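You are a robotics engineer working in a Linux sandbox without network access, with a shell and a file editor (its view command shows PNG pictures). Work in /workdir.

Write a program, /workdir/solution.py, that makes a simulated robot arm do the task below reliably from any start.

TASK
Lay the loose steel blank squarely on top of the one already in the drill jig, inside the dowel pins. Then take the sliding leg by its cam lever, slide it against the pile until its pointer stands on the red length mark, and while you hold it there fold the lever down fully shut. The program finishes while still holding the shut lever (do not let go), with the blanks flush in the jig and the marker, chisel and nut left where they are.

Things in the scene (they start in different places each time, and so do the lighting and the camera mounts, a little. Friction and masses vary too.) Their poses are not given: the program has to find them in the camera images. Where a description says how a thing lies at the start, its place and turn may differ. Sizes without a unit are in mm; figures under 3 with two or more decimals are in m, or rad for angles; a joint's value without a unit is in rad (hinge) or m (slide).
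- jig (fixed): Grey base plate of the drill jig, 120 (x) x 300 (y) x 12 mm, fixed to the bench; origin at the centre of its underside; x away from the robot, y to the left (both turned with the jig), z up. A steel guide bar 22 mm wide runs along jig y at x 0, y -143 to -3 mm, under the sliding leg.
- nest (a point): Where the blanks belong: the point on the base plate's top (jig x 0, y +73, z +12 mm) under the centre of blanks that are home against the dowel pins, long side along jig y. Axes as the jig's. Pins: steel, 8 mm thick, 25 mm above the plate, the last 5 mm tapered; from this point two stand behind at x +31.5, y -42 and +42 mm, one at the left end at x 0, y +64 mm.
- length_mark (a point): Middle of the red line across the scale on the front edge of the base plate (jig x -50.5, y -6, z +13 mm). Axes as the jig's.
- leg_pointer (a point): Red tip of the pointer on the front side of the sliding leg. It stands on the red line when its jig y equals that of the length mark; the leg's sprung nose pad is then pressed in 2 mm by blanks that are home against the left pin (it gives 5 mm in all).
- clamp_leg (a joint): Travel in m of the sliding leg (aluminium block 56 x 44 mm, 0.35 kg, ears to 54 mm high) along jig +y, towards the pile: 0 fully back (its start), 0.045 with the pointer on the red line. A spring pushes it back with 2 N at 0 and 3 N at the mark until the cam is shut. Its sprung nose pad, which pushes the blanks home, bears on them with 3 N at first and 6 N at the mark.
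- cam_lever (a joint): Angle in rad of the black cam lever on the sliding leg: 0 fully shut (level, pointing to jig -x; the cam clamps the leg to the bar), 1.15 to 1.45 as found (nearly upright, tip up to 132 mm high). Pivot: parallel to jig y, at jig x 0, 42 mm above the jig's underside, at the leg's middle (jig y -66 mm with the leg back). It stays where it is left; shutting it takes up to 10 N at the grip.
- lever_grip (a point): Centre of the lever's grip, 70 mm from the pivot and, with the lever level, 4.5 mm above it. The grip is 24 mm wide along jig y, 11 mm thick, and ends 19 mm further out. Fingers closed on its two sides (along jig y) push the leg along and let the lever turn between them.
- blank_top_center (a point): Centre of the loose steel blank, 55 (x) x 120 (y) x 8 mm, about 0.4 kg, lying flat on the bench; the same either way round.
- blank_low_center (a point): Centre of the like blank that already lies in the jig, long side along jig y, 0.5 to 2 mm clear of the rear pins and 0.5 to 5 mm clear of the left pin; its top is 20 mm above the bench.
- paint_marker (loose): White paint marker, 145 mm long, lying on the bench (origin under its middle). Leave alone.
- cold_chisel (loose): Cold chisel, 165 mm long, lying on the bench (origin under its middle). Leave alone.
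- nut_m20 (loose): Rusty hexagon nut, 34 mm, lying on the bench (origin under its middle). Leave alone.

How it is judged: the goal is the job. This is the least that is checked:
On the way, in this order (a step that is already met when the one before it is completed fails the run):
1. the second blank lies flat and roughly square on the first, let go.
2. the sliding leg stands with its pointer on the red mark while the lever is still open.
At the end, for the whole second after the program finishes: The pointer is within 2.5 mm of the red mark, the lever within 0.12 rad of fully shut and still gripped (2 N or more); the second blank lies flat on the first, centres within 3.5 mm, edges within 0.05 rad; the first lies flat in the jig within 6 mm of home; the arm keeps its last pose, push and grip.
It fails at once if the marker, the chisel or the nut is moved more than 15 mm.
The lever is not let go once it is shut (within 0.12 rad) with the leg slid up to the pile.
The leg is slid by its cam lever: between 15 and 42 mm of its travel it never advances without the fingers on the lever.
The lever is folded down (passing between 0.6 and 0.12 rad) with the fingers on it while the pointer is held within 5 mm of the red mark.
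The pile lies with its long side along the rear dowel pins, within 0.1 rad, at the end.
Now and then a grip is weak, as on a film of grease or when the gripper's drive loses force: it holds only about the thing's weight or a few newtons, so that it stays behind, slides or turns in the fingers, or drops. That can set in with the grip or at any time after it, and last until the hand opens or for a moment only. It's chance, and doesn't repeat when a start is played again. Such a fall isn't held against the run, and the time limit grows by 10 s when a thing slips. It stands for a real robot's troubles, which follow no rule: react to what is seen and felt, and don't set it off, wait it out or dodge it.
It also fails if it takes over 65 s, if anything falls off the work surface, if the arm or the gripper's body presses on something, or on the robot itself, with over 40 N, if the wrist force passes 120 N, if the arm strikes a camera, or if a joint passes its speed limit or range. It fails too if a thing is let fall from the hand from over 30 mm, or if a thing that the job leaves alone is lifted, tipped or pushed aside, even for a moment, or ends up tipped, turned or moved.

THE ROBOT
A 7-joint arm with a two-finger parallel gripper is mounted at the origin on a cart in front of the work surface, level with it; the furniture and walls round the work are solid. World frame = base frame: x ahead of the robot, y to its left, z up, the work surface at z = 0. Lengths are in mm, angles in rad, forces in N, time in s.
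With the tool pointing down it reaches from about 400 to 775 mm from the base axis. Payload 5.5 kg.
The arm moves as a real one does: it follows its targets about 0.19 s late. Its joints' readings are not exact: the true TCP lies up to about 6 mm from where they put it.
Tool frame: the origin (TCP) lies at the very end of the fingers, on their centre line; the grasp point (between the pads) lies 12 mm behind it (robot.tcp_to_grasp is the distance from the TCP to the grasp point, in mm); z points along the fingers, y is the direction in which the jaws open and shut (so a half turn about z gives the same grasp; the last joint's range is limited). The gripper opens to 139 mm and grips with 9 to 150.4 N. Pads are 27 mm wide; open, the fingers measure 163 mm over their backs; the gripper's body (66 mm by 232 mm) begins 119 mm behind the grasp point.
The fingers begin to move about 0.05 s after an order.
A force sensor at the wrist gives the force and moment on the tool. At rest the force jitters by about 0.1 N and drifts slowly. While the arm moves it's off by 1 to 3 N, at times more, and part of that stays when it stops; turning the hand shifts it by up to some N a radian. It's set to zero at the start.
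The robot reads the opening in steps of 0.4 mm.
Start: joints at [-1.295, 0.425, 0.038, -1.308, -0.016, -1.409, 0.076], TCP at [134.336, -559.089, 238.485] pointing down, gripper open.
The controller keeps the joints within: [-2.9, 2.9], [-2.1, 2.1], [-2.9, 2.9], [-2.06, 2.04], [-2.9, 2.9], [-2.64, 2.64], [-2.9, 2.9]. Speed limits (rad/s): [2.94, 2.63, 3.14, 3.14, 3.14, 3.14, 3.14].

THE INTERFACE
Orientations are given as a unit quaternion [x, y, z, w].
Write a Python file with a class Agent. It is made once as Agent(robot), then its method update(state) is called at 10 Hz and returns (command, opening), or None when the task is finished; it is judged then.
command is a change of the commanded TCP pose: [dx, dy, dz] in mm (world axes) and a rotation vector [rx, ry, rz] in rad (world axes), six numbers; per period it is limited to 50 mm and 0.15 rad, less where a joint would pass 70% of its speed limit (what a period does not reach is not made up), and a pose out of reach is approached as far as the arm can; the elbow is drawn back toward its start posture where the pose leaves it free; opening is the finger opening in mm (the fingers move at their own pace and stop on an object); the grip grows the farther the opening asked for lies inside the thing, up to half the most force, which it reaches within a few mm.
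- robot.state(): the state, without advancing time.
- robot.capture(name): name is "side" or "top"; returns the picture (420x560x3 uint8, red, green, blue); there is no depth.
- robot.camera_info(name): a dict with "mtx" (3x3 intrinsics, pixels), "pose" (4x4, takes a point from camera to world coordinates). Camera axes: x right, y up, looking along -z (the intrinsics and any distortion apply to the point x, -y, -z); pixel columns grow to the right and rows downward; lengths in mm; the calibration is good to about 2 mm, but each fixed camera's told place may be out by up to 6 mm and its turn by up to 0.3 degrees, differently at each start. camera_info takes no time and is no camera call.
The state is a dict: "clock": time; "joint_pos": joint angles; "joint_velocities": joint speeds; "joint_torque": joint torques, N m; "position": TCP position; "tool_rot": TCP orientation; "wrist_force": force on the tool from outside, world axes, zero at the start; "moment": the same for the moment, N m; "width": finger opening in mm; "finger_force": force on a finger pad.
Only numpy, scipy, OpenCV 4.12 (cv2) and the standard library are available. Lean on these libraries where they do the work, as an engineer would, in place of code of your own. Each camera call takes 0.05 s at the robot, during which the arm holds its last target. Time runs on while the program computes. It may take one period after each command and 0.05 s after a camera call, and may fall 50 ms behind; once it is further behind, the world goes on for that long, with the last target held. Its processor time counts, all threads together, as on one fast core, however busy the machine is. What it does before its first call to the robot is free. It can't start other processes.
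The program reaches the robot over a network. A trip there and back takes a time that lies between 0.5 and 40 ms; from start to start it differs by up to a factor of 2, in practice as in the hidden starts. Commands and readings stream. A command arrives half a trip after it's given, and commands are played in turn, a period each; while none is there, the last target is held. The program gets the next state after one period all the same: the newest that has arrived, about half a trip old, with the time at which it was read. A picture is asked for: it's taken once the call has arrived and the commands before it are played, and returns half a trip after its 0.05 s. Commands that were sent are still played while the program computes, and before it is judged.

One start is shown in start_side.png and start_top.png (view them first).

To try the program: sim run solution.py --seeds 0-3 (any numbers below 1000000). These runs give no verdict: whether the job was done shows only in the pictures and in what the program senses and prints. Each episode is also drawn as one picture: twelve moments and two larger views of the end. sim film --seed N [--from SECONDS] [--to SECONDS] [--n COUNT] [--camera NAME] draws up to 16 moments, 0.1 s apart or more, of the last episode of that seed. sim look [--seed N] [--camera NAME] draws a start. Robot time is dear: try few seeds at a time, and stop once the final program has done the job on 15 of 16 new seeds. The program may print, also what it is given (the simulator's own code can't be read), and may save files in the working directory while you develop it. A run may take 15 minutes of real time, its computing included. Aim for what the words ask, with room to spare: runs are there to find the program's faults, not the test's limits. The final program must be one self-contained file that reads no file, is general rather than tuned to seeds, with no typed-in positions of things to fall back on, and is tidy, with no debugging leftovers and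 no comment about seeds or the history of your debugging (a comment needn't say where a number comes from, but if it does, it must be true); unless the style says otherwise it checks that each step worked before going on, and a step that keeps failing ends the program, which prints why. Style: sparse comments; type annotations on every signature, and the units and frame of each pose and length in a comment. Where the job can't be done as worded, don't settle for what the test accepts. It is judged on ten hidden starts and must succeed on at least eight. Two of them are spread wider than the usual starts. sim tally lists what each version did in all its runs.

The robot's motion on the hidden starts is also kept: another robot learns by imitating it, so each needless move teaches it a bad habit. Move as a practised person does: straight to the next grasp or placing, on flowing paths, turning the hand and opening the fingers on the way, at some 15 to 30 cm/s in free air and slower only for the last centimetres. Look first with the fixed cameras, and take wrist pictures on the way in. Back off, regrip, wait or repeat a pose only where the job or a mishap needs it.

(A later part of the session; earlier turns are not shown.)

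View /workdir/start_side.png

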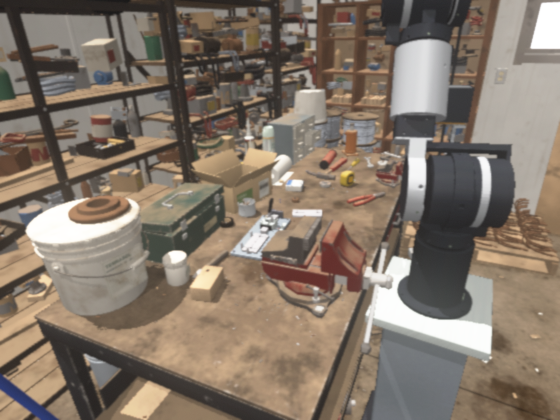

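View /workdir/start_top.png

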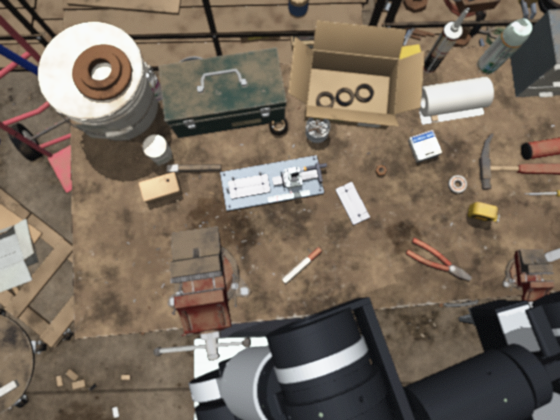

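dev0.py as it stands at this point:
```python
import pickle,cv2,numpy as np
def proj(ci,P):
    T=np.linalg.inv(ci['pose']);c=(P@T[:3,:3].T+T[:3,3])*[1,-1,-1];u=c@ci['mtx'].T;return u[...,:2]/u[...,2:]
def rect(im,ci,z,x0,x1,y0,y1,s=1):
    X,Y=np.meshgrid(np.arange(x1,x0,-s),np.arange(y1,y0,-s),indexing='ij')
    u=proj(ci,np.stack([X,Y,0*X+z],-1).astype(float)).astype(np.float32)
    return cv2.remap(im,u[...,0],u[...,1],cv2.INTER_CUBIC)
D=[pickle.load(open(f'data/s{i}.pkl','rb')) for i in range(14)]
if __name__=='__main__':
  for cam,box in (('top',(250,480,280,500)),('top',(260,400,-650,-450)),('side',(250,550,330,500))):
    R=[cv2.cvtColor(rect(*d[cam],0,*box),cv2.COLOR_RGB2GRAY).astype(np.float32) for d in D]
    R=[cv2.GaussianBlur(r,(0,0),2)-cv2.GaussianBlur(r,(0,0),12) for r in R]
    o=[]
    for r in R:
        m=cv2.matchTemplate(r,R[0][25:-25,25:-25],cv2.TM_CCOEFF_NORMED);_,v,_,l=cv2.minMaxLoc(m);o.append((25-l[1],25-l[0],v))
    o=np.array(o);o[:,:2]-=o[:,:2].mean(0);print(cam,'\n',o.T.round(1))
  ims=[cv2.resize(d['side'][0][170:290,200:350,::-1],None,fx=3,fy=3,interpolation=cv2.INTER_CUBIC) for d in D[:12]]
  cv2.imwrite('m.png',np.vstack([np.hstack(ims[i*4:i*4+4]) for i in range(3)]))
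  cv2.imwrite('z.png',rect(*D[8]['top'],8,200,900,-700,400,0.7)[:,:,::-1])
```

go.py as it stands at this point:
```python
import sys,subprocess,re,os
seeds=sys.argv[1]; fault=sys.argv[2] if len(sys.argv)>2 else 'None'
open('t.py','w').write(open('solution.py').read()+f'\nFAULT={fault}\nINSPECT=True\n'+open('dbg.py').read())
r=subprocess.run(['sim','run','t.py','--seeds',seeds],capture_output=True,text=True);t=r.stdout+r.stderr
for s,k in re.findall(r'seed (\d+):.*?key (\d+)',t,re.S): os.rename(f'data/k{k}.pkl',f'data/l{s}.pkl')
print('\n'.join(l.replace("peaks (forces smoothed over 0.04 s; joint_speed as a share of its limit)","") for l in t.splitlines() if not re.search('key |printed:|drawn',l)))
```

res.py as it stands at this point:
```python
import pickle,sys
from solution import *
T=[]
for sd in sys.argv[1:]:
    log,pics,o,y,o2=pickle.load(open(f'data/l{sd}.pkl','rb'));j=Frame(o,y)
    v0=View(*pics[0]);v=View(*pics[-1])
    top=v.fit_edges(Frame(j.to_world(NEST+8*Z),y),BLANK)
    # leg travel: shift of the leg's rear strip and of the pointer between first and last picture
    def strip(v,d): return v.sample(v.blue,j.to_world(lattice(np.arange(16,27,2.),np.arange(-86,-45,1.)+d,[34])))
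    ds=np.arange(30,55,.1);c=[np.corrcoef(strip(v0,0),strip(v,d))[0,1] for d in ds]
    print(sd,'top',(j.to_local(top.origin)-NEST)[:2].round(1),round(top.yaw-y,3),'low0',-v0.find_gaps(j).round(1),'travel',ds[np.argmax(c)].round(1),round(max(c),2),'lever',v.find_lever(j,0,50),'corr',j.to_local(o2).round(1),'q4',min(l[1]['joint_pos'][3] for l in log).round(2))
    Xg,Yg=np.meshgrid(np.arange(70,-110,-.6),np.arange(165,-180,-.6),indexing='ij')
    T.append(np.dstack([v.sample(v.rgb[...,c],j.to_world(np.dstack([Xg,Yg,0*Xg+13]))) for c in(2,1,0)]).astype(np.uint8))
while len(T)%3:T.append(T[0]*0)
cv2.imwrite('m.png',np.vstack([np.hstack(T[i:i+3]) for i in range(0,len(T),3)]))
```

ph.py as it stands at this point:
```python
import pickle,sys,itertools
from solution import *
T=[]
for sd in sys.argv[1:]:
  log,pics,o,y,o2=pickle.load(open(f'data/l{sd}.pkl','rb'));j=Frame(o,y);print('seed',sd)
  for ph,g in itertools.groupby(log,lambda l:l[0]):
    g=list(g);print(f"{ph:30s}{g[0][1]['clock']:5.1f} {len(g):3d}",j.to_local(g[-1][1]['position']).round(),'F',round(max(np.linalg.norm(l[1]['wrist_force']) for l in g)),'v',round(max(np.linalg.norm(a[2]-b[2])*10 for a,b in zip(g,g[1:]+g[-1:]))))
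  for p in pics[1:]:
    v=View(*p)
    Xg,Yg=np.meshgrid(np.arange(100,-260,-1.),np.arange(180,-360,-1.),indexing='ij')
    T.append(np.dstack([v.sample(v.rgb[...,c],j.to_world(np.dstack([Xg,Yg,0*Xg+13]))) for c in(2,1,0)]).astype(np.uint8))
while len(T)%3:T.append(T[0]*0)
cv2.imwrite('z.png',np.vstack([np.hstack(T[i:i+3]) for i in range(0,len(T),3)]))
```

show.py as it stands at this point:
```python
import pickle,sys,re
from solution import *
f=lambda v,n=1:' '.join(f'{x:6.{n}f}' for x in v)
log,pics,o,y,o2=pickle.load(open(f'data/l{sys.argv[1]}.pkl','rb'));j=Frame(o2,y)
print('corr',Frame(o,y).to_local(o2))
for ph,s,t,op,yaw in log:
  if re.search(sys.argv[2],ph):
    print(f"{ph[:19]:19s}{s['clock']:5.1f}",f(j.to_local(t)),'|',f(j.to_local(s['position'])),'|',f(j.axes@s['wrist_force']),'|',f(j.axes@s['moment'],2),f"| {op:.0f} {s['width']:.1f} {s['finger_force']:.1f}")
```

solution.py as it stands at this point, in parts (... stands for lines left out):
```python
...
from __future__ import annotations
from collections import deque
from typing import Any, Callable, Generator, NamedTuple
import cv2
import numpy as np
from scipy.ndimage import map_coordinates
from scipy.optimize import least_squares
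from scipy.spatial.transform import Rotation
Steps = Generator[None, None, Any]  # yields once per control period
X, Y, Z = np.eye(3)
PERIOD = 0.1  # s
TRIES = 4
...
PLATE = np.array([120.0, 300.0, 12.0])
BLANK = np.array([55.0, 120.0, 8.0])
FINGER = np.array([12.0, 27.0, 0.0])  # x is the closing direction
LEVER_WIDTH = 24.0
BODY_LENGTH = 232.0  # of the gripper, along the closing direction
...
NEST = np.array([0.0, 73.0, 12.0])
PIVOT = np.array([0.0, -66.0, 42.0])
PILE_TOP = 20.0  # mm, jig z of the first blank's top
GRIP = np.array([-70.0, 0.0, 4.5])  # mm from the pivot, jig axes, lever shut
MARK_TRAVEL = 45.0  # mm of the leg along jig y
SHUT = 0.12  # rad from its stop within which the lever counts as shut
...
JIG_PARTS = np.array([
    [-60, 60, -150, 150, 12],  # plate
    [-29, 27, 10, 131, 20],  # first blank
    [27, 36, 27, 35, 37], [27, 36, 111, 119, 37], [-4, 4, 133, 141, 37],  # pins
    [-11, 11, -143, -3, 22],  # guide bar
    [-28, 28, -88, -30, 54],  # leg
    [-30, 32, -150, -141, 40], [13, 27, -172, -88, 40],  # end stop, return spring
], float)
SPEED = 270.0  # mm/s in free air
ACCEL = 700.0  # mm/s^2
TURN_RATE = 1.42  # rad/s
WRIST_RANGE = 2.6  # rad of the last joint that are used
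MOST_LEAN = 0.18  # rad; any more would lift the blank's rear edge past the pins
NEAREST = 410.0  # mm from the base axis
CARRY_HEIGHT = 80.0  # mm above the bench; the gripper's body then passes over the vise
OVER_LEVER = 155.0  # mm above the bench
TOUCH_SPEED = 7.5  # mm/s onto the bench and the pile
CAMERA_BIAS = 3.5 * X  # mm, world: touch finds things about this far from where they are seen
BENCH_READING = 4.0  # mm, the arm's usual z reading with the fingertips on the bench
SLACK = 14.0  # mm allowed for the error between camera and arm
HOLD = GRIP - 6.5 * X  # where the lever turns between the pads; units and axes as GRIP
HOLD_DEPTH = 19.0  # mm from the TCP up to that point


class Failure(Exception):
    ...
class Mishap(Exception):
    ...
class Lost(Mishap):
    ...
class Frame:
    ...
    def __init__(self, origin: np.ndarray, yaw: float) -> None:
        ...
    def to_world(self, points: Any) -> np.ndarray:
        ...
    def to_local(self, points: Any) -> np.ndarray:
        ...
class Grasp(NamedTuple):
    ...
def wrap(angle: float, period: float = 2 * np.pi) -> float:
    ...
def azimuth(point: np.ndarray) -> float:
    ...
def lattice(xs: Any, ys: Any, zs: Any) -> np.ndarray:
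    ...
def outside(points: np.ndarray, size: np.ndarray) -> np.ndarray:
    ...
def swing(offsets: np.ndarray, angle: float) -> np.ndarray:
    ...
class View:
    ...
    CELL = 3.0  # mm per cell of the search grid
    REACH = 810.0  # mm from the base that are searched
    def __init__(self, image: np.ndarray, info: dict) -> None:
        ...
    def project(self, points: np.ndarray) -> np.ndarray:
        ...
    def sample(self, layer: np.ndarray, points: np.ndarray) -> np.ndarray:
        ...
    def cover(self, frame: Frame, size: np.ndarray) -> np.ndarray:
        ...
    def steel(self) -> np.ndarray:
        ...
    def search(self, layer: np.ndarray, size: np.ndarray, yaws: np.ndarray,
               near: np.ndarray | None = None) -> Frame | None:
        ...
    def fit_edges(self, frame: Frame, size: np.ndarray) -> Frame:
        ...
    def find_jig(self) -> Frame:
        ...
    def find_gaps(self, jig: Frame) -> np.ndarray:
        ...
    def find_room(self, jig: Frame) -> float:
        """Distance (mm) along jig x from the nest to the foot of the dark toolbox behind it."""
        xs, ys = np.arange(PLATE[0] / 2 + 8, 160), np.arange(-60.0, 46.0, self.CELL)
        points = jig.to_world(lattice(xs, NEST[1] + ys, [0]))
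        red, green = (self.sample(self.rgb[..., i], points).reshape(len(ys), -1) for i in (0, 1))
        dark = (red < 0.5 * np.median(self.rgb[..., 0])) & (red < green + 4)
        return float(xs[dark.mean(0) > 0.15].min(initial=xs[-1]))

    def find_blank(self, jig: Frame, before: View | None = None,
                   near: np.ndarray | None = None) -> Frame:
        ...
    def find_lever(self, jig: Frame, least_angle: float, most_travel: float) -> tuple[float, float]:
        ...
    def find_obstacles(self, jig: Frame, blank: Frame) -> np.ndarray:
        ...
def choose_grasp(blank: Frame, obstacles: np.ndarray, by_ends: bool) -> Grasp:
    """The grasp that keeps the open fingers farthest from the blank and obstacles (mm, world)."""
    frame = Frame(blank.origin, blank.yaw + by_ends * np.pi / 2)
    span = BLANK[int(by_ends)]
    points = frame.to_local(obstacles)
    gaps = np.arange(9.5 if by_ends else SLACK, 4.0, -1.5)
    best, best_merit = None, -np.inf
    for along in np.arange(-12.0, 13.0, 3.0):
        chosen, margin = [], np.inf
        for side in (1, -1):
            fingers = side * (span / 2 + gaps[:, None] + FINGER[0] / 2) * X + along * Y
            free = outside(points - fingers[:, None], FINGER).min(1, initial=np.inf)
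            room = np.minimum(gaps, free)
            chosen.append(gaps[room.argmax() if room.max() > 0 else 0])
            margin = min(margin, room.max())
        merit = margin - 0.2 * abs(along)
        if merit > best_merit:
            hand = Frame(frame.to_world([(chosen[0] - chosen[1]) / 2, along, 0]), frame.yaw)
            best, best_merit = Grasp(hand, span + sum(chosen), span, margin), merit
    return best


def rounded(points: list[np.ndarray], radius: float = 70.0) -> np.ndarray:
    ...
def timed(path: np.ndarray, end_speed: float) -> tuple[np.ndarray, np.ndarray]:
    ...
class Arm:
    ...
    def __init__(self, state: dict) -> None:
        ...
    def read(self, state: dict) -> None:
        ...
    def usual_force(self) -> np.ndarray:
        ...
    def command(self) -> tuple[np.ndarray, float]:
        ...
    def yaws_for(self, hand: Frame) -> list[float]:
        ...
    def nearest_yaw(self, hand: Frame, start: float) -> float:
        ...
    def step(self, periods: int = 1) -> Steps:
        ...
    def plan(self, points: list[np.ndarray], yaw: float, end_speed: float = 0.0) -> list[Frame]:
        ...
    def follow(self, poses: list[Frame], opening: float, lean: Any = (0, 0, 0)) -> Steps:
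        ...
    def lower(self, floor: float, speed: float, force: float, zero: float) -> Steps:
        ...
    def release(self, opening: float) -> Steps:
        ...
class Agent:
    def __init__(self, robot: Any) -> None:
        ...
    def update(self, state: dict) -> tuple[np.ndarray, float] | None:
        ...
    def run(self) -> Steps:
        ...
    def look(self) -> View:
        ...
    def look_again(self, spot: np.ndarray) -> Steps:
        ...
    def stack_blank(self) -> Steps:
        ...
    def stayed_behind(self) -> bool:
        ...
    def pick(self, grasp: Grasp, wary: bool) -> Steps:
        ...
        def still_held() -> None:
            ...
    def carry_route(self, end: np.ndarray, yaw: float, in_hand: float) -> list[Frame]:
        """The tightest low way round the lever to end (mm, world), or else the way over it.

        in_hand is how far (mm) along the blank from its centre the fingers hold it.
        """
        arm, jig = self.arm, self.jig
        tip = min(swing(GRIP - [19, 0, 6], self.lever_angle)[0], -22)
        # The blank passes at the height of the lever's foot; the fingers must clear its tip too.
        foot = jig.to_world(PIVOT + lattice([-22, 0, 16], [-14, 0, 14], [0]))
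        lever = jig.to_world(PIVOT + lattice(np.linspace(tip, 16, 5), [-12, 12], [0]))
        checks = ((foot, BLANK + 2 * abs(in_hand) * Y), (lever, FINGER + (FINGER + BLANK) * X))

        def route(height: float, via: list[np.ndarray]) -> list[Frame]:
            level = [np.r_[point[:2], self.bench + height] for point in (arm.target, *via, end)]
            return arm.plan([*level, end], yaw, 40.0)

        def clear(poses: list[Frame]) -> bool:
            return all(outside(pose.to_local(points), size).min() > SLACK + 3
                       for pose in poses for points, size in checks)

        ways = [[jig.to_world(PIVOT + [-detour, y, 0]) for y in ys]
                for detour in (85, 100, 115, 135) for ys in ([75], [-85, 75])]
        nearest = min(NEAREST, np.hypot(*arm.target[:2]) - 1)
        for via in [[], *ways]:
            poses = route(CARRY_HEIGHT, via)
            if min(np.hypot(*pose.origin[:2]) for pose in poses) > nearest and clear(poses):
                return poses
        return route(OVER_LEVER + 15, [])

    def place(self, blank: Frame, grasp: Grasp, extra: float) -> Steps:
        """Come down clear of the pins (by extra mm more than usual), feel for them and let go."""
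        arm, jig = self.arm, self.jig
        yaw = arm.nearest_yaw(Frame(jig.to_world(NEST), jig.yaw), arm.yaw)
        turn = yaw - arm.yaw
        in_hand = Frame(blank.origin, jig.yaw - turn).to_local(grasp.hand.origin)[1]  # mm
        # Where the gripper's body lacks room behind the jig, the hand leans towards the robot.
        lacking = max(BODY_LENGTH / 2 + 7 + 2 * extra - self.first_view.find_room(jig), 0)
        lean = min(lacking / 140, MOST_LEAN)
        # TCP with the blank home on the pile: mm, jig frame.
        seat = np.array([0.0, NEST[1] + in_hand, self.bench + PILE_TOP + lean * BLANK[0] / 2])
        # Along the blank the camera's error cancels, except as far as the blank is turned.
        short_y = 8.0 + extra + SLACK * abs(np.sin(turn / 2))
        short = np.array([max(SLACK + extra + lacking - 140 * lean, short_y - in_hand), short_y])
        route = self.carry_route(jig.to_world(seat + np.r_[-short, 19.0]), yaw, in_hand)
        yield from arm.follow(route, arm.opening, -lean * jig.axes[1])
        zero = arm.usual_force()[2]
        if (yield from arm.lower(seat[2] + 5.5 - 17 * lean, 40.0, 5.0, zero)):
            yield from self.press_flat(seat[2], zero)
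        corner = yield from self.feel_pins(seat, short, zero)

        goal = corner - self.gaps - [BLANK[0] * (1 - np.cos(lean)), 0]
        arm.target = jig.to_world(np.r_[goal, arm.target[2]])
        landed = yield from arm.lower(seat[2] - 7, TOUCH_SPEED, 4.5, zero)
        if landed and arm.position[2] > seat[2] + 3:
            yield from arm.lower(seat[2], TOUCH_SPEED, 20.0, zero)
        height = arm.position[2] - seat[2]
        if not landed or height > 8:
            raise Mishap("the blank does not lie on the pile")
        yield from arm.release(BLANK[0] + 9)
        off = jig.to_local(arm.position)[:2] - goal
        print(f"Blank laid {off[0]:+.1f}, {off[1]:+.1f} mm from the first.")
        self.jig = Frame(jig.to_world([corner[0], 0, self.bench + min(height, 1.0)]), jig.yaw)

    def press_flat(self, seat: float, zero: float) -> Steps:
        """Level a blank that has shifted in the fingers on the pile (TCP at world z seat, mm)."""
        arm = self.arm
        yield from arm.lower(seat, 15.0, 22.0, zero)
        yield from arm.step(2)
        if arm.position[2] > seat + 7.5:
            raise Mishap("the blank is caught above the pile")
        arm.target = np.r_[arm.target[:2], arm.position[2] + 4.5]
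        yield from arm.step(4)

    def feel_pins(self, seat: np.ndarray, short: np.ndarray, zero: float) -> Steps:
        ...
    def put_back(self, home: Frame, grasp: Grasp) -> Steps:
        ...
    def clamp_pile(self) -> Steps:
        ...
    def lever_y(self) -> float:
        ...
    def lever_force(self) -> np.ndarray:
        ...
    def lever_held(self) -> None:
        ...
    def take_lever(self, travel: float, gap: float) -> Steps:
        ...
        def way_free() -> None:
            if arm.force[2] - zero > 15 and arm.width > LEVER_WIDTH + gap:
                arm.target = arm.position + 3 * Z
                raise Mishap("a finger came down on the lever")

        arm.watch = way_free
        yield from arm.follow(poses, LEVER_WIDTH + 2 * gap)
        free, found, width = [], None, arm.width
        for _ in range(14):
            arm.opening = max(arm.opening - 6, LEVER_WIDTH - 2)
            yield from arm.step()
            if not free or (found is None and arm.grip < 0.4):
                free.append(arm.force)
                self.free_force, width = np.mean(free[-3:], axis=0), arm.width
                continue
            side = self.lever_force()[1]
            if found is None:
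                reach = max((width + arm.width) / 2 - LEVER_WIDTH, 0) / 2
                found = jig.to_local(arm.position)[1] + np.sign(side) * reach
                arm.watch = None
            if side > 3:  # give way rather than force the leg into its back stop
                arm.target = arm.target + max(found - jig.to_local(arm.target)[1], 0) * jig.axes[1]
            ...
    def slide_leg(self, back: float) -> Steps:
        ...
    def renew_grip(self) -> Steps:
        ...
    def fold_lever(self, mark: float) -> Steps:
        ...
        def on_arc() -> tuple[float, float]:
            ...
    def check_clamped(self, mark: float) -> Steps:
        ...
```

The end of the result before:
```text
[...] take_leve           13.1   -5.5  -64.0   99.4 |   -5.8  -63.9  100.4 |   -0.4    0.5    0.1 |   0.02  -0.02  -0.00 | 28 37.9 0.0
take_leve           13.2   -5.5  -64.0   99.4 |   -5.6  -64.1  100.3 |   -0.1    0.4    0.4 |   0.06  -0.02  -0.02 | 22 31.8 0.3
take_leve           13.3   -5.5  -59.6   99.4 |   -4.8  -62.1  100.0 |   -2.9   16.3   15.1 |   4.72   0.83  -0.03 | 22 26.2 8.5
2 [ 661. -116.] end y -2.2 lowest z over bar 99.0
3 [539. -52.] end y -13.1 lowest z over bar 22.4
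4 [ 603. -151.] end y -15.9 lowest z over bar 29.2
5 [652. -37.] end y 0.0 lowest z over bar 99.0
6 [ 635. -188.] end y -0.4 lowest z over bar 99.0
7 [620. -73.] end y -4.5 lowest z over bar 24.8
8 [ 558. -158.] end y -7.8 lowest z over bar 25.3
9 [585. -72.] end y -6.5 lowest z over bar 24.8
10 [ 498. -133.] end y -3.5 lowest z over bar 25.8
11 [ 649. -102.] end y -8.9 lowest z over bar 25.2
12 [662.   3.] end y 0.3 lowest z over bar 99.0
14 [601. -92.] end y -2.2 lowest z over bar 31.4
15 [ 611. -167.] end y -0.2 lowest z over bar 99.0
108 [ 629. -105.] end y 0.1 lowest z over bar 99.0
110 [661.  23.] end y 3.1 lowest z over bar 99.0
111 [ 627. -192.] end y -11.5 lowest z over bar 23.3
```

```bash
cd /workdir; python3 - <<'E'
s=open('solution.py').read()
def R(a,b):
    global s
    assert s.count(a)==1,(a,s.count(a)); s=s.replace(a,b)
R("CAMERA_BIAS = 3.5","CAMERA_BIAS = 5.0")
R("9.5 if by_ends else SLACK,","9.5 if by_ends else SLACK + 2,")
R("(red < green + 4)","(red < green - 2)")
R("OVER_LEVER = 155.0","HOVER = 8.5  # mm over the pile: clear of the guide bar, below the pins' taper\nOVER_LEVER = 155.0")
R("seat[2] + 5.5 - 17 * lean","seat[2] + HOVER - 33 * lean")
R("np.r_[-short, 19.0]","np.r_[-short, 20.0]")
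R("np.r_[goal, arm.target[2]])","np.r_[goal, min(arm.target[2], seat[2] + 4.5)])")
R("arm.lower(seat, 15.0, 22.0, zero)","arm.lower(seat + 0.5, TOUCH_SPEED, 22.0, zero)")
R("arm.position[2] + 4.5]","arm.position[2] + 6]")
open('solution.py','w').write(s)
from solution import *
from dev0 import D
import pickle
o=[]
for i,p in enumerate([d['top'] for d in D]+[pickle.load(open(f'data/l{k}.pkl','rb'))[1][0] for k in(14,15,108,110,111)]):
    v=View(*p);j=v.find_jig();j2=Frame([670,0,0],0);o.append((v.find_room(j),v.find_room(j2)))
print(o)
E
python3 go.py 111; python3 go.py 2; python3 go.py 4;python3 res.py 111 2 4; python3 ph.py 111 2 4 | grep -E 'seed|place|pick '
```

```text
[(159.0, 119.0), (159.0, 112.0), (137.0, 123.0), (159.0, 115.0), (159.0, 109.0), (120.0, 115.0), (159.0, 118.0), (159.0, 118.0), (159.0, 116.0), (159.0, 124.0), (159.0, 116.0), (140.0, 107.0), (135.0, 118.0), (159.0, 121.0), (159.0, 114.0), (159.0, 144.0), (159.0, 114.0), (108.0, 103.0), (159.0, 115.0)]
seed 111: ran (31.05 s, 0.35 s of it while the program computed)
  : {'wrist_N': 32.38, 'joint_speed': 0.5}
    Blank laid +0.4, -0.4 mm from the first.
    Mishap: the leg did not meet the pile.
    Leg at the mark after 44.6 mm.
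    Lever on its stop (-0.1 mm from level), pressed with 11 N, -0.5 mm from the mark, grip 70 N.
    T 25.3
1 run
seed 2: ran (22.43 s, 0.28 s of it while the program computed)
  : {'wrist_N': 36.35, 'joint_speed': 0.51}
    Blank laid +0.5, -0.2 mm from the first.
    Leg at the mark after 47.1 mm.
    Lever on its stop (-1.8 mm from level), pressed with 27 N, -0.1 mm from the mark, grip 68 N.
    T 16.6
1 run
seed 4: ran (23.12 s, 0.28 s of it while the program computed)
  : {'wrist_N': 35.39, 'joint_speed': 0.52}
    Blank laid +0.5, -0.3 mm from the first.
    Leg at the mark after 47.0 mm.
    Lever on its stop (-2.6 mm from level), pressed with 27 N, -0.1 mm from the mark, grip 67 N.
    T 17.3
1 run
111 top [-0.6  0.6] -0.009 low0 [-0.8 -3.6] travel 47.9 0.67 lever (0.19, 46.5) corr [ 1.4 -0.   4.6] q4 -1.67
2 top [ 0.1 -0.1] 0.003 low0 [-0.8 -1.7] travel 43.2 0.85 lever (0.12, 40.5) corr [-6.  -0.   4.7] q4 -1.61
4 top [-0. -2.] 0.001 low0 [-0.8 -2.5] travel 38.2 0.94 lever (0.0, 39.0) corr [6.5 0.  4.6] q4 -1.67
seed 111
pick                            3.8   5 [-162. -127.    5.] F 10 v 0
place/follow                    4.2  18 [-25.  51.  74.] F 6 v 266
place/lower                     6.0   3 [-17.  57.  46.] F 5 v 40
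place/feel_pins                 6.3  19 [ 1. 79. 31.] F 11 v 79
place/lower                     8.2   6 [ 1. 76. 26.] F 10 v 8
place/release                   8.8   2 [ 1. 75. 25.] F 3 v 0
seed 2
pick                            4.0   5 [ -90. -218.    5.] F 24 v 0
place/follow                    4.5  22 [-24.  52.  74.] F 7 v 265
place/lower                     6.7   3 [-15.  58.  47.] F 6 v 40
place/feel_pins                 7.0  12 [-6. 68. 31.] F 14 v 82
place/lower                     8.2   7 [-7. 67. 26.] F 10 v 8
place/release                   8.8   2 [-6. 66. 25.] F 12 v 0
seed 4
pick                            3.5   5 [ -90. -266.    5.] F 19 v 0
place/follow                    4.0  24 [-23.  53.  75.] F 6 v 262
place/lower                     6.4   3 [-15.  58.  46.] F 5 v 40
place/feel_pins                 6.7  20 [ 7. 82. 31.] F 11 v 77
place/lower                     8.7   7 [ 6. 79. 26.] F 10 v 8
place/release                   9.4   2 [ 6. 79. 25.] F 10 v 0
```

```bash
cd /workdir; python3 show.py 111 'take_leve$' | head -8| cut -c1-140; python3 - <<'E'
s=open('solution.py').read()
def R(a,b):
    global s
    assert s.count(a)==1,(a,s.count(a)); s=s.replace(a,b)
R("""            if not free or (found is None and arm.grip < 0.4):
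                free.append(arm.force)
                self.free_force, width = np.mean(free[-3:], axis=0), arm.width
                continue
            side = self.lever_force()[1]
""","""            side = self.lever_force()[1]
            touching = (arm.grip > 0.4 and abs(side) > 1.2) or arm.grip > 5
            if not free or (found is None and not touching):
                free.append(arm.force)
                self.free_force, width = np.median(free[-3:], axis=0), arm.width
                continue
""")
R("or arm.grip > 5\n","or arm.grip > 1.5\n")
R("(red < green - 2)\n","(red < green + 4)\n        dark = dark[:, :-20] & dark[:, 10:-10] & dark[:, 20:]  # thin dark things lie low\n")
R("PLATE[0] / 2 + 8, 160)","PLATE[0] / 2 + 8, 170)")
R("xs[dark.mean(0) > 0.15].min","xs[:-20][dark.mean(0) > 0.25].min")
open('solution.py','w').write(s)
from solution import *
from dev0 import D
import pickle
o=[]
for i,p in enumerate([d['top'] for d in D]+[pickle.load(open(f'data/l{k}.pkl','rb'))[1][0] for k in(14,15,108,110,111)]):
    v=View(*p);j=v.find_jig();j2=Frame([670,0,0],0);o.append((v.find_room(j),v.find_room(j2)))
print(o)
E
awk 'length>100{print FNR}' solution.py; python3 go.py 110-111; python3 res.py 110 111
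```

```text
corr [ 1.36285103e+00 -7.69900362e-15  4.55285473e+00]
take_leve           10.9   -5.5  -64.0   99.4 |   -5.1  -64.8  116.1 |   -0.7   -0.5   -0.5 |  -0.01  -0.04   0.00 | 52 58.0 0.0
take_leve           11.1   -5.5  -64.0   99.4 |   -5.9  -65.3  106.9 |   -0.8   -0.2   -0.9 |   0.01  -0.00  -0.01 | 46 55.3 0.0
take_leve           11.2   -5.5  -64.0   99.4 |   -5.7  -64.6  102.4 |   -0.3    0.6   -0.5 |   0.02  -0.00  -0.02 | 40 50.0 0.0
take_leve           11.2   -5.5  -64.0   99.4 |   -5.5  -64.2  101.0 |   -0.2    0.4    0.1 |   0.02  -0.04  -0.02 | 34 44.0 0.0
take_leve           11.3   -5.5  -64.0   99.4 |   -5.8  -64.0  100.4 |   -0.5    0.7    0.1 |   0.02  -0.01  -0.02 | 28 37.9 0.0
take_leve           11.4   -5.5  -64.0   99.4 |   -5.6  -64.1  100.3 |   -0.3    0.1    0.9 |   0.24  -0.00   0.01 | 22 31.8 0.8
take_leve           11.6   -5.5  -64.0   99.4 |   -4.9  -62.1  100.0 |   -2.9   16.0   14.6 |   4.77   0.82  -0.01 | 22 26.2 8.6
[(169.0, 121.0), (169.0, 111.0), (145.0, 123.0), (169.0, 115.0), (169.0, 109.0), (138.0, 115.0), (169.0, 117.0), (169.0, 118.0), (169.0, 116.0), (169.0, 124.0), (169.0, 117.0), (146.0, 106.0), (133.0, 118.0), (169.0, 122.0), (169.0, 114.0), (169.0, 117.0), (169.0, 115.0), (107.0, 101.0), (169.0, 116.0)]
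seed 110: ran (23.29 s, 0.26 s of it while the program computed)
  : {'wrist_N': 35.1, 'joint_speed': 0.35}
    Blank laid +0.2, -0.3 mm from the first.
    Leg at the mark after 45.7 mm.
    Lever on its stop (-2.3 mm from level), pressed with 23 N, -0.2 mm from the mark, grip 67 N.
    T 17.5
seed 111: ran (22.5 s, 0.27 s of it while the program computed)
  : {'wrist_N': 34.18, 'joint_speed': 0.5}
    Blank laid +0.4, -0.4 mm from the first.
    Leg at the mark after 45.3 mm.
    Lever on its stop (+0.1 mm from level), pressed with 20 N, -0.1 mm from the mark, grip 71 N.
    T 16.7
2 run
110 top [-0.7 -1.4] -0.018 low0 [-1.2 -1.5] travel 38.5 0.81 lever (0.18, 37.5) corr [10.4 -0.   4.6] q4 -1.8
111 top [-0.6  0.3] -0.007 low0 [-0.8 -3.6] travel 45.4 0.59 lever (0.25, 45.0) corr [ 1.3 -0.   4.5] q4 -1.67
```

```bash
cd /workdir; for r in 200-203 204-207 208-211 212-215; do sim run solution.py --seeds $r | grep -v -e printed -e drawn| sed 's/peaks.*limit)//'; done; sim tally | tail -1; ls pics | grep _2[01][0-9].png
```

```text
seed 200: ran (18.57 s, 0.3 s of it while the program computed)
  : {'wrist_N': 34.15, 'joint_speed': 0.51}
    Blank laid -0.1, -0.4 mm from the first.
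    Leg at the mark after 45.4 mm.
    Lever on its stop (-1.9 mm from level), pressed with 26 N, -0.2 mm from the mark, grip 67 N.
seed 201: ran (17.46 s, 0.28 s of it while the program computed)
  : {'wrist_N': 32.62, 'joint_speed': 0.52}
    Blank laid +0.1, -0.4 mm from the first.
    Leg at the mark after 46.3 mm.
    Lever on its stop (-0.9 mm from level), pressed with 21 N, -0.0 mm from the mark, grip 69 N.
seed 202: ran (18.79 s, 0.3 s of it while the program computed)
  : {'wrist_N': 46.95, 'joint_speed': 0.55}
    Blank laid +0.6, -0.5 mm from the first.
    Leg at the mark after 45.8 mm.
    Lever on its stop (+0.1 mm from level), pressed with 27 N, -0.0 mm from the mark, grip 71 N.
seed 203: ran (17.97 s, 0.28 s of it while the program computed)
  : {'wrist_N': 39.5, 'joint_speed': 0.5}
    Blank laid +0.4, -0.4 mm from the first.
    Leg at the mark after 47.0 mm.
    Lever on its stop (+1.0 mm from level), pressed with 29 N, -0.4 mm from the mark, grip 72 N.
4 run
seed 204: ran (18.16 s, 0.28 s of it while the program computed)
  : {'wrist_N': 35.08, 'joint_speed': 0.51}
    Blank laid +0.2, -0.5 mm from the first.
    Leg at the mark after 45.3 mm.
    Lever on its stop (-0.7 mm from level), pressed with 23 N, -0.1 mm from the mark, grip 70 N.
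seed 205: ran (19.3 s, 0.31 s of it while the program computed)
  : {'wrist_N': 97.29, 'joint_speed': 0.55}
    Blank laid +0.0, -0.4 mm from the first.
    Leg at the mark after 45.9 mm.
    Lever on its stop (-1.3 mm from level), pressed with 25 N, -0.2 mm from the mark, grip 69 N.
seed 206: ran (18.69 s, 0.3 s of it while the program computed)
  : {'wrist_N': 37.26, 'joint_speed': 0.52}
    Blank laid +0.3, -0.4 mm from the first.
    Leg at the mark after 45.8 mm.
    Lever on its stop (-1.8 mm from level), pressed with 27 N, -0.1 mm from the mark, grip 68 N.
seed 207: ran (19.14 s, 0.27 s of it while the program computed)
  : {'wrist_N': 35.26, 'joint_speed': 0.54}
    Blank laid +0.4, -0.3 mm from the first.
    Leg at the mark after 46.0 mm.
    Lever on its stop (-3.0 mm from level), pressed with 28 N, -0.0 mm from the mark, grip 67 N.
4 run
seed 208: ran (18.78 s, 0.31 s of it while the program computed)
  : {'wrist_N': 38.24, 'joint_speed': 0.36}
    Blank laid +0.1, -0.4 mm from the first.
    Leg at the mark after 46.3 mm.
    Lever on its stop (-1.8 mm from level), pressed with 23 N, +0.1 mm from the mark, grip 67 N.
seed 209: ran (19.3 s, 0.31 s of it while the program computed)
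  : {'wrist_N': 38.89, 'joint_speed': 0.53}
    Blank laid +0.1, -0.4 mm from the first.
    Leg at the mark after 45.1 mm.
    Lever on its stop (-2.8 mm from level), pressed with 29 N, -0.1 mm from the mark, grip 65 N.
seed 210: ran (19.19 s, 0.3 s of it while the program computed)
  : {'wrist_N': 37.19, 'joint_speed': 0.54}
    Blank laid -0.1, -0.3 mm from the first.
    Leg at the mark after 45.1 mm.
    Lever on its stop (-1.8 mm from level), pressed with 27 N, -0.0 mm from the mark, grip 69 N.
seed 211: ran (18.77 s, 0.3 s of it while the program computed)
  : {'wrist_N': 37.34, 'joint_speed': 0.51}
    Blank laid +0.4, -0.4 mm from the first.
    Leg at the mark after 45.5 mm.
    Lever on its stop (-1.9 mm from level), pressed with 26 N, -0.1 mm from the mark, grip 68 N.
4 run
seed 212: ran (18.57 s, 0.29 s of it while the program computed)
  : {'wrist_N': 40.13, 'joint_speed': 0.52}
    Blank laid -0.1, -0.4 mm from the first.
    Leg at the mark after 45.7 mm.
    Lever on its stop (-0.8 mm from level), pressed with 27 N, -0.1 mm from the mark, grip 69 N.
seed 213: ran (18.47 s, 0.28 s of it while the program computed)
  : {'wrist_N': 32.99, 'joint_speed': 0.53}
    Blank laid +0.5, -0.2 mm from the first.
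    Leg at the mark after 45.2 mm.
    Lever on its stop (-2.6 mm from level), pressed with 25 N, -0.0 mm from the mark, grip 67 N.
seed 214: ran (54.97 s, 0.72 s of it while the program computed)
  : {'wrist_N': 63.42, 'joint_speed': 0.4}
    Mishap: the blank slipped out of the fingers.
    Mishap: the fingers did not close on the blank.
    Blank laid -0.1, -0.4 mm from the first.
    Leg at the mark after 44.5 mm.
    Lever on its stop (-1.8 mm from level), pressed with 20 N, -0.0 mm from the mark, grip 67 N.
seed 215: ran (17.97 s, 0.29 s of it while the program computed)
  : {'wrist_N': 32.61, 'joint_speed': 0.52}
    Blank laid +0.3, -0.4 mm from the first.
    Leg at the mark after 45.5 mm.
    Lever on its stop (-2.2 mm from level), pressed with 23 N, -0.1 mm from the mark, grip 67 N.
4 run
version 25, solution.py as it stands: 16 runs, on seeds 200-215; peak wrist force 97 N, highest fall 2 mm, largest shift of a thing to be left alone 0 mm
film_65_200.png
film_65_201.png
film_65_202.png
film_65_203.png
film_69_204.png
film_69_205.png
film_69_206.png
film_69_207.png
film_73_208.png
film_73_209.png
film_73_210.png
film_73_211.png
film_77_212.png
film_77_213.png
film_77_214.png
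film_77_215.png
```

```bash
cd /workdir; python3 go.py 205; python3 res.py 205; python3 ph.py 205 | grep -v insp; python3 show.py 205 'pick|place' | awk '{print}' | python3 -c "
import sys,re
L=sys.stdin.read().splitlines()[1:]
F=[sum(float(x)**2 for x in l.split('|')[2].split()) for l in L];i=F.index(max(F));print('\n'.join(l[:135] for l in L[max(i-6,0):i+8]))"
```

View /workdir/pics/film_77_214.png

```text
seed 205: ran (23.54 s, 0.28 s of it while the program computed)
  : {'wrist_N': 98.35, 'joint_speed': 0.55}
    Blank laid +0.1, -0.4 mm from the first.
    Leg at the mark after 46.0 mm.
    Lever on its stop (-1.3 mm from level), pressed with 25 N, -0.3 mm from the mark, grip 69 N.
    T 17.9
1 run
205 top [-3.   0.1] 0.027 low0 [-1.9 -1.2] travel 30.0 0.62 lever (0.15, 42.0) corr [-1.7 -0.   3.8] q4 -1.93
seed 205
pick/follow                     0.0  25 [  18. -479.   42.] F 2 v 261
pick/lower                      2.9   8 [  18. -481.    5.] F 1 v 8
pick                            3.6   5 [  18. -481.    5.] F 24 v 0
place/follow                    4.2  32 [-25.  54.  76.] F 98 v 269
place/lower                     7.3   3 [-14.  58.  47.] F 4 v 40
place/feel_pins                 7.7  16 [-3. 78. 33.] F 9 v 63
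place/lower                     9.2  10 [-4. 76. 24.] F 11 v 8
place/release                  10.2   2 [-4. 76. 24.] F 23 v 0
take_leve/follow               10.4  19 [-15. -61. 133.] F 2 v 241
take_leve                      12.3   7 [-17. -64. 103.] F 1 v 0
slide_leg                      13.1  17 [-17. -23. 103.] F 11 v 70
fold_leve                      14.8  29 [-78. -21.  31.] F 19 v 60
check_cla                      17.6   3 [-78. -22.  30.] F 40 v 0
                               22.1   1 [-212.  312.  230.] F 1 v 0
place/follow         6.3  -96.1  -32.1   80.8 |  -95.6 -113.6   83.1 |   -0.8   -0.8   -3.1 |   0.03   0.02  -0.02 | 45 54.2 75.2
place/follow         6.5  -89.8   -7.7   80.8 |  -97.1  -87.0   83.1 |   -0.9   -0.3   -3.1 |   0.02   0.04   0.00 | 45 54.2 75.2
place/follow         6.5  -80.2   10.9   80.8 |  -96.9  -60.3   83.1 |   -2.5    0.0   -3.7 |   0.05   0.12  -0.01 | 45 54.2 75.2
place/follow         6.7  -67.2   25.7   80.8 |  -93.9  -34.4   83.4 |   -0.9    1.5   -3.8 |   0.12   0.08  -0.00 | 45 54.2 75.2
place/follow         6.8  -50.7   37.0   80.7 |  -87.6  -11.0   84.2 |   -0.8    0.7   -3.9 |   0.16   0.09   0.01 | 45 54.2 75.2
place/follow         6.8  -32.0   47.9   77.8 |  -79.4   -2.7   84.9 |   -0.7  -66.5   -1.8 | -18.48   0.08   1.67 | 45 54.2 75.3
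place/follow         7.0  -19.5   55.3   71.0 |  -67.8    1.0   85.1 |   -0.8  -98.0   -2.6 | -27.26   0.02   2.66 | 45 54.2 75.8
place/follow         7.0  -13.4   58.9   60.9 |  -51.0   16.8   83.7 |   -2.0    1.6   -4.4 |   0.50   0.04  -0.07 | 45 54.6 74.3
place/follow         7.2  -12.3   59.5   48.3 |  -33.2   45.5   79.5 |    2.4    4.0   -2.4 |   0.67  -0.26   0.01 | 45 54.6 74.3
place/follow         7.2  -12.3   59.5   40.8 |  -23.0   53.8   71.9 |    0.1    0.9   -2.9 |   0.17  -0.10  -0.01 | 45 54.6 74.3
place/lower          7.3  -12.3   59.5   36.8 |  -17.2   57.4   61.1 |    1.0    0.6   -3.1 |   0.16  -0.18  -0.00 | 45 54.6 74.3
place/lower          7.5  -12.3   59.5   32.8 |  -14.5   58.4   50.4 |    0.4   -0.5   -3.8 |   0.06  -0.03  -0.02 | 45 54.6 74.3
place/lower          7.5  -12.3   59.5   29.3 |  -12.8   58.4   43.2 |    1.0   -0.3   -4.3 |   0.01  -0.07  -0.02 | 45 54.6 74.3
place/feel_pins      7.7  -10.8   61.0   29.3 |  -12.2   58.6   38.5 |   -0.0   -0.1   -3.4 |   0.04  -0.02  -0.01 | 45 54.6 74.3
```

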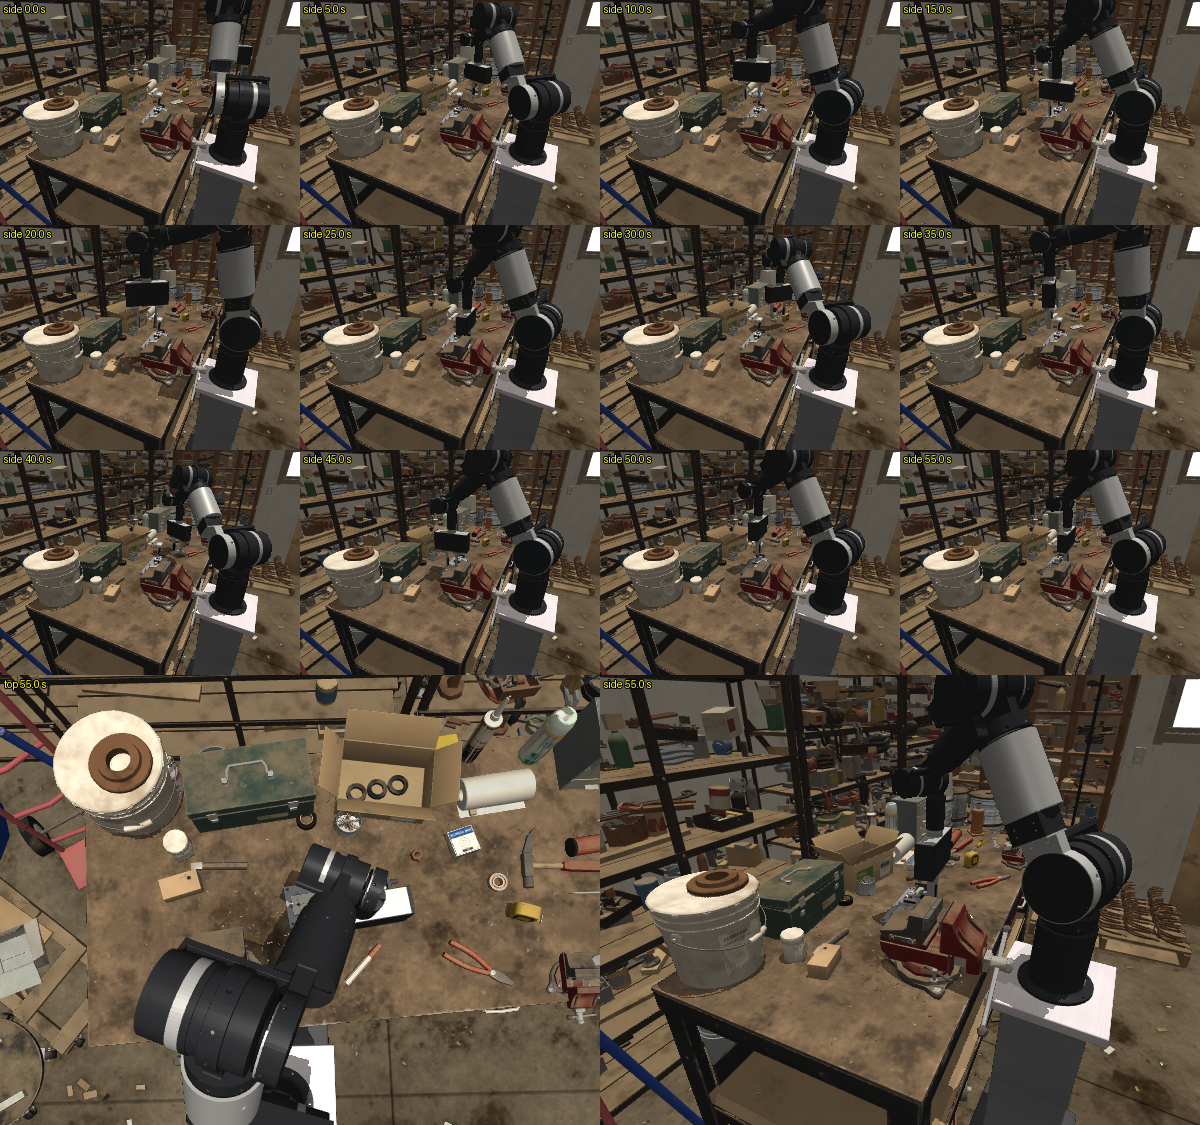

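```bash
cd /workdir; python3 - <<'E'
import pickle
from solution import *
log,pics,o,y,o2=pickle.load(open('data/l205.pkl','rb'));j=Frame(o2,y);print(o2,y,'corner at hit',j.to_world([[-79.4-27.5,-2.7+57,0],[-67.8-27.5,1+57,0]]),'body',j.to_world([-14-116,[0,0][0]+73+33,0]))
s=open('solution.py').read()
def R(a,b):
    global s
    assert s.count(a)==1,(a,s.count(a)); s=s.replace(a,b)
R("], float)\n\nSPEED","], float)\n# The bench's vise fills the space nearer than and to the left of this x, y (mm, world).\nVISE_CORNER = np.array([480.0, 50.0])\n\nSPEED")
R("""        def clear(poses: list[Frame]) -> bool:
""","""        def clear(poses: list[Frame]) -> bool:
            outline = lattice([-0.5, 0.5], np.linspace(-0.5, 0.5, 5), [0]) * load
            swept = np.vstack([pose.to_world(outline) for pose in poses])[:, :2] - VISE_CORNER
            if ((swept[:, 0] < SLACK) & (swept[:, 1] > -SLACK)).any():
                return False
""")
R("        checks = ((foot, BLANK + 2 * abs(in_hand) * Y), ","        load = BLANK + 2 * abs(in_hand) * Y\n        checks = ((foot, load), ")
open('solution.py','w').write(s)
E
python3 go.py 205; python3 go.py 3; python3 res.py 205 3; python3 show.py 205 'place/fo' | cut -c1-95 | tail -22
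```

View /workdir/m.png

```text
[550.74123307  15.81011246   3.84419213] -0.07090700393803062 corner at hit [[447.95688131  77.54727335   3.84419213]
 [459.7898684   80.41614363   3.84419213]] body [428.57774909 130.75393866   3.84419213]
seed 205: ran (24.12 s, 0.26 s of it while the program computed)
  : {'wrist_N': 43.46, 'joint_speed': 0.54}
    Blank laid -0.0, -0.4 mm from the first.
    Leg at the mark after 47.5 mm.
    Lever on its stop (-0.9 mm from level), pressed with 31 N, -0.1 mm from the mark, grip 70 N.
    T 18.4
1 run
seed 3: ran (23.8 s, 0.27 s of it while the program computed)
  : {'wrist_N': 37.44, 'joint_speed': 0.54}
    Blank laid +0.4, -0.1 mm from the first.
    Leg at the mark after 45.7 mm.
    Lever on its stop (-4.0 mm from level), pressed with 31 N, -0.1 mm from the mark, grip 65 N.
    T 18.1
1 run
205 top [-2.   0.6] 0.003 low0 [-1.9 -1.2] travel 31.9 0.62 lever (0.18, 43.5) corr [ 0.  -0.   3.7] q4 -1.89
3 top [-0.5 -0.9] -0.002 low0 [-1.1 -1.3] travel 39.2 0.82 lever (0.06, 39.0) corr [-0.1 -0.   4.9] q4 -1.9
place/follow         5.6    7.0 -302.4  170.9 |   11.7 -380.9  171.4 |    0.1   -0.9   -3.3 |  
place/follow         5.7    5.4 -276.1  170.9 |   10.3 -355.1  171.9 |    0.1   -0.5   -2.6 |  
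place/follow         5.8    3.9 -249.8  170.9 |    9.0 -328.8  172.3 |    0.4   -0.6   -3.6 |  
place/follow         5.9    2.4 -223.4  170.9 |    7.3 -302.5  172.3 |    0.5   -0.9   -2.6 |  
place/follow         6.0    0.9 -197.1  170.9 |    5.4 -276.9  172.4 |   -1.0   -0.4   -2.5 |  
place/follow         6.1   -0.7 -170.7  170.9 |    3.7 -250.9  172.4 |    0.4   -0.8   -3.9 |  
place/follow         6.2   -2.2 -144.4  170.9 |    2.2 -224.5  172.4 |   -0.5   -0.5   -4.0 |  
place/follow         6.3   -3.7 -118.0  170.9 |    0.7 -198.1  172.3 |   -0.3   -0.4   -3.1 |  
place/follow         6.4   -5.2  -91.7  170.9 |   -0.9 -171.5  172.3 |   -0.3    0.2   -3.7 |  
place/follow         6.5   -6.8  -65.3  170.9 |   -2.4 -145.0  172.3 |   -1.2   -0.9   -3.9 |  
place/follow         6.6   -8.3  -39.0  170.9 |   -4.0 -118.8  172.3 |    0.0   -0.2   -3.5 |  
place/follow         6.7   -9.8  -13.3  170.9 |   -5.5  -92.5  172.3 |    0.8    0.1   -4.1 |  
place/follow         6.8  -11.0    7.0  169.6 |   -7.1  -66.2  172.3 |    0.3   -1.1   -3.4 |  
place/follow         6.9  -12.0   24.4  164.9 |   -8.7  -40.1  172.2 |   -0.8   -0.6   -4.0 |  
place/follow         7.0  -12.8   38.3  156.7 |  -10.1  -15.7  171.9 |   -0.5    0.2   -3.0 |  
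place/follow         7.1  -13.4   48.8  144.9 |  -11.1    5.3  170.4 |    0.1   -0.0   -2.9 |  
place/follow         7.2  -13.8   56.2  128.1 |  -11.6   22.7  166.4 |   -0.9    1.2   -2.1 |  
place/follow         7.3  -14.0   59.4  107.2 |  -12.1   36.4  157.5 |    0.1    0.1   -1.9 |  
place/follow         7.4  -14.0   59.5   82.7 |  -12.8   47.6  144.0 |   -0.3    0.5   -2.6 |  
place/follow         7.5  -14.0   59.5   62.0 |  -13.4   54.7  126.9 |    1.2    1.0   -3.3 |  
place/follow         7.6  -14.0   59.5   48.2 |  -13.5   58.4  106.5 |    0.8    1.1   -2.3 |  
place/follow         7.7  -14.0   59.5   40.9 |  -14.0   59.5   84.3 |    0.1    0.2   -4.7 |
```

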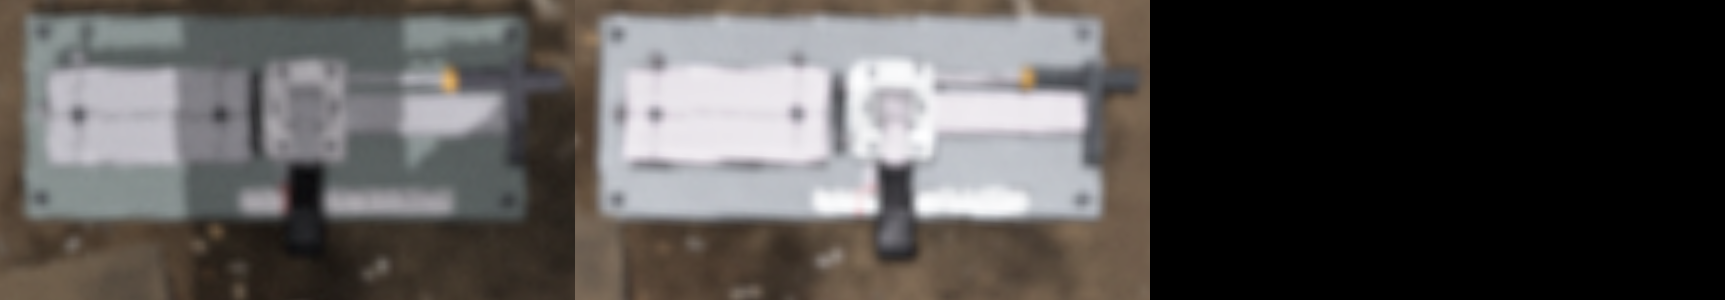

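```bash
cd /workdir; awk 'length>100{print FNR}' solution.py; for r in 300-303 304-307 308-311 312-315; do sim run solution.py --seeds $r | grep -v -e printed -e drawn| sed 's/peaks.*limit)//'; done; sim tally | cut -c1-190
```

```text
seed 300: ran (18.77 s, 0.28 s of it while the program computed)
  : {'wrist_N': 33.39, 'joint_speed': 0.55}
    Blank laid +0.5, -0.4 mm from the first.
    Leg at the mark after 46.2 mm.
    Lever on its stop (-1.9 mm from level), pressed with 29 N, -0.3 mm from the mark, grip 68 N.
seed 301: ran (18.57 s, 0.3 s of it while the program computed)
  : {'wrist_N': 37.95, 'joint_speed': 0.54}
    Blank laid -0.1, -0.3 mm from the first.
    Leg at the mark after 44.6 mm.
    Lever on its stop (-2.1 mm from level), pressed with 26 N, -0.0 mm from the mark, grip 67 N.
seed 302: ran (18.27 s, 0.29 s of it while the program computed)
  : {'wrist_N': 35.7, 'joint_speed': 0.5}
    Blank laid +0.6, -0.7 mm from the first.
    Leg at the mark after 46.0 mm.
    Lever on its stop (-1.6 mm from level), pressed with 23 N, -0.1 mm from the mark, grip 68 N.
seed 303: ran (18.57 s, 0.29 s of it while the program computed)
  : {'wrist_N': 39.54, 'joint_speed': 0.54}
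    Blank laid +0.0, -0.4 mm from the first.
    Leg at the mark after 47.3 mm.
    Lever on its stop (-0.8 mm from level), pressed with 24 N, -0.2 mm from the mark, grip 69 N.
4 run
seed 304: ran (18.38 s, 0.31 s of it while the program computed)
  : {'wrist_N': 34.97, 'joint_speed': 0.51}
    Blank laid +0.4, -1.0 mm from the first.
    Leg at the mark after 46.5 mm.
    Lever on its stop (-2.1 mm from level), pressed with 25 N, -0.1 mm from the mark, grip 67 N.
seed 305: ran (19.08 s, 0.29 s of it while the program computed)
  : {'wrist_N': 38.49, 'joint_speed': 0.35}
    Blank laid +0.0, -0.4 mm from the first.
    Leg at the mark after 46.8 mm.
    Lever on its stop (-1.8 mm from level), pressed with 27 N, -0.3 mm from the mark, grip 70 N.
seed 306: ran (18.89 s, 0.3 s of it while the program computed)
  : {'wrist_N': 37.89, 'joint_speed': 0.53}
    Blank laid -0.2, -0.4 mm from the first.
    Leg at the mark after 46.4 mm.
    Lever on its stop (-1.1 mm from level), pressed with 26 N, -0.1 mm from the mark, grip 69 N.
seed 307: ran (17.69 s, 0.32 s of it while the program computed)
  : {'wrist_N': 34.94, 'joint_speed': 0.51}
    Blank laid +0.4, +0.0 mm from the first.
    Leg at the mark after 46.5 mm.
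    Lever on its stop (+0.1 mm from level), pressed with 21 N, -0.1 mm from the mark, grip 71 N.
4 run
seed 308: ran (18.87 s, 0.28 s of it while the program computed)
  : {'wrist_N': 42.85, 'joint_speed': 0.35}
    Blank laid -0.4, -0.4 mm from the first.
    Leg at the mark after 46.2 mm.
    Lever on its stop (-0.7 mm from level), pressed with 29 N, +0.1 mm from the mark, grip 71 N.
seed 309: ran (18.17 s, 0.28 s of it while the program computed)
  : {'wrist_N': 37.85, 'joint_speed': 0.51}
    Blank laid +0.8, -0.3 mm from the first.
    Leg at the mark after 45.1 mm.
    Lever on its stop (-2.1 mm from level), pressed with 28 N, -0.0 mm from the mark, grip 68 N.
seed 310: ran (18.67 s, 0.28 s of it while the program computed)
  : {'wrist_N': 38.24, 'joint_speed': 0.52}
    Blank laid +0.3, -0.3 mm from the first.
    Leg at the mark after 45.5 mm.
    Lever on its stop (-1.9 mm from level), pressed with 31 N, -0.1 mm from the mark, grip 70 N.
seed 311: ran (18.86 s, 0.28 s of it while the program computed)
  : {'wrist_N': 35.0, 'joint_speed': 0.35}
    Blank laid +0.7, -0.3 mm from the first.
    Leg at the mark after 46.4 mm.
    Lever on its stop (-1.7 mm from level), pressed with 21 N, +0.2 mm from the mark, grip 69 N.
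4 run
seed 312: ran (19.48 s, 0.29 s of it while the program computed)
  : {'wrist_N': 42.49, 'joint_speed': 0.53}
    Blank laid -0.1, -0.4 mm from the first.
    Leg at the mark after 44.9 mm.
    Lever on its stop (-1.7 mm from level), pressed with 31 N, -0.0 mm from the mark, grip 68 N.
seed 313: ran (17.89 s, 0.3 s of it while the program computed)
  : {'wrist_N': 33.5, 'joint_speed': 0.53}
    Blank laid +0.7, -0.2 mm from the first.
    Leg at the mark after 45.2 mm.
    Lever on its stop (-2.0 mm from level), pressed with 25 N, -0.1 mm from the mark, grip 69 N.
seed 314: ran (19.2 s, 0.31 s of it while the program computed)
  : {'wrist_N': 36.02, 'joint_speed': 0.54}
    Blank laid +0.1, -0.4 mm from the first.
    Leg at the mark after 46.4 mm.
    Lever on its stop (-2.7 mm from level), pressed with 28 N, -0.1 mm from the mark, grip 66 N.
seed 315: ran (18.57 s, 0.3 s of it while the program computed)
  : {'wrist_N': 33.61, 'joint_speed': 0.52}
    Blank laid +0.6, -0.4 mm from the first.
    Leg at the mark after 45.5 mm.
    Lever on its stop (-1.8 mm from level), pressed with 23 N, -0.0 mm from the mark, grip 69 N.
4 run
versions 1-15: 31 runs
version 16, t.py: 1 runs, on seeds 15; peak wrist force 38 N, highest fall 0 mm, largest shift of a thing to be left alone 0 mm
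version 17, t.py: 1 runs, on seeds 15; peak wrist force 36 N, highest fall 20 mm, largest shift of a thing to be left alone 0 mm
version 18, t.py: 1 runs, on seeds 13; peak wrist force 124 N, highest fall 23 mm, largest shift of a thing to be left alone 0 mm
version 19, solution.py: 16 runs, on seeds 100-115; peak wrist force 57 N, highest fall 0 mm, largest shift of a thing to be left alone 0 mm
version 20, t.py: 2 runs, on seeds 108,110; peak wrist force 34 N, highest fall 0 mm, largest shift of a thing to be left alone 0 mm
version 21, t.py: 1 runs, on seeds 0; peak wrist force 17 N, highest fall 0 mm, largest shift of a thing to be left alone 0 mm
version 22, t.py: 3 runs, on seeds 108,110-111; peak wrist force 57 N, highest fall 0 mm, largest shift of a thing to be left alone 0 mm
version 23, t.py: 3 runs, on seeds 2,4,111; peak wrist force 36 N, highest fall 0 mm, largest shift of a thing to be left alone 0 mm
version 24, t.py: 3 runs, on seeds 110-111,205; peak wrist force 98 N, highest fall 1 mm, largest shift of a thing to be left alone 0 mm
version 25, solution.py: 16 runs, on seeds 200-215; peak wrist force 97 N, highest fall 2 mm, largest shift of a thing to be left alone 0 mm
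version 26, t.py: 2 runs, on seeds 3,205; peak wrist force 44 N, highest fall 0 mm, largest shift of a thing to be left alone 0 mm
version 27, solution.py as it stands: 16 runs, on seeds 300-315; peak wrist force 43 N, highest fall 0 mm, largest shift of a thing to be left alone 0 mm
```

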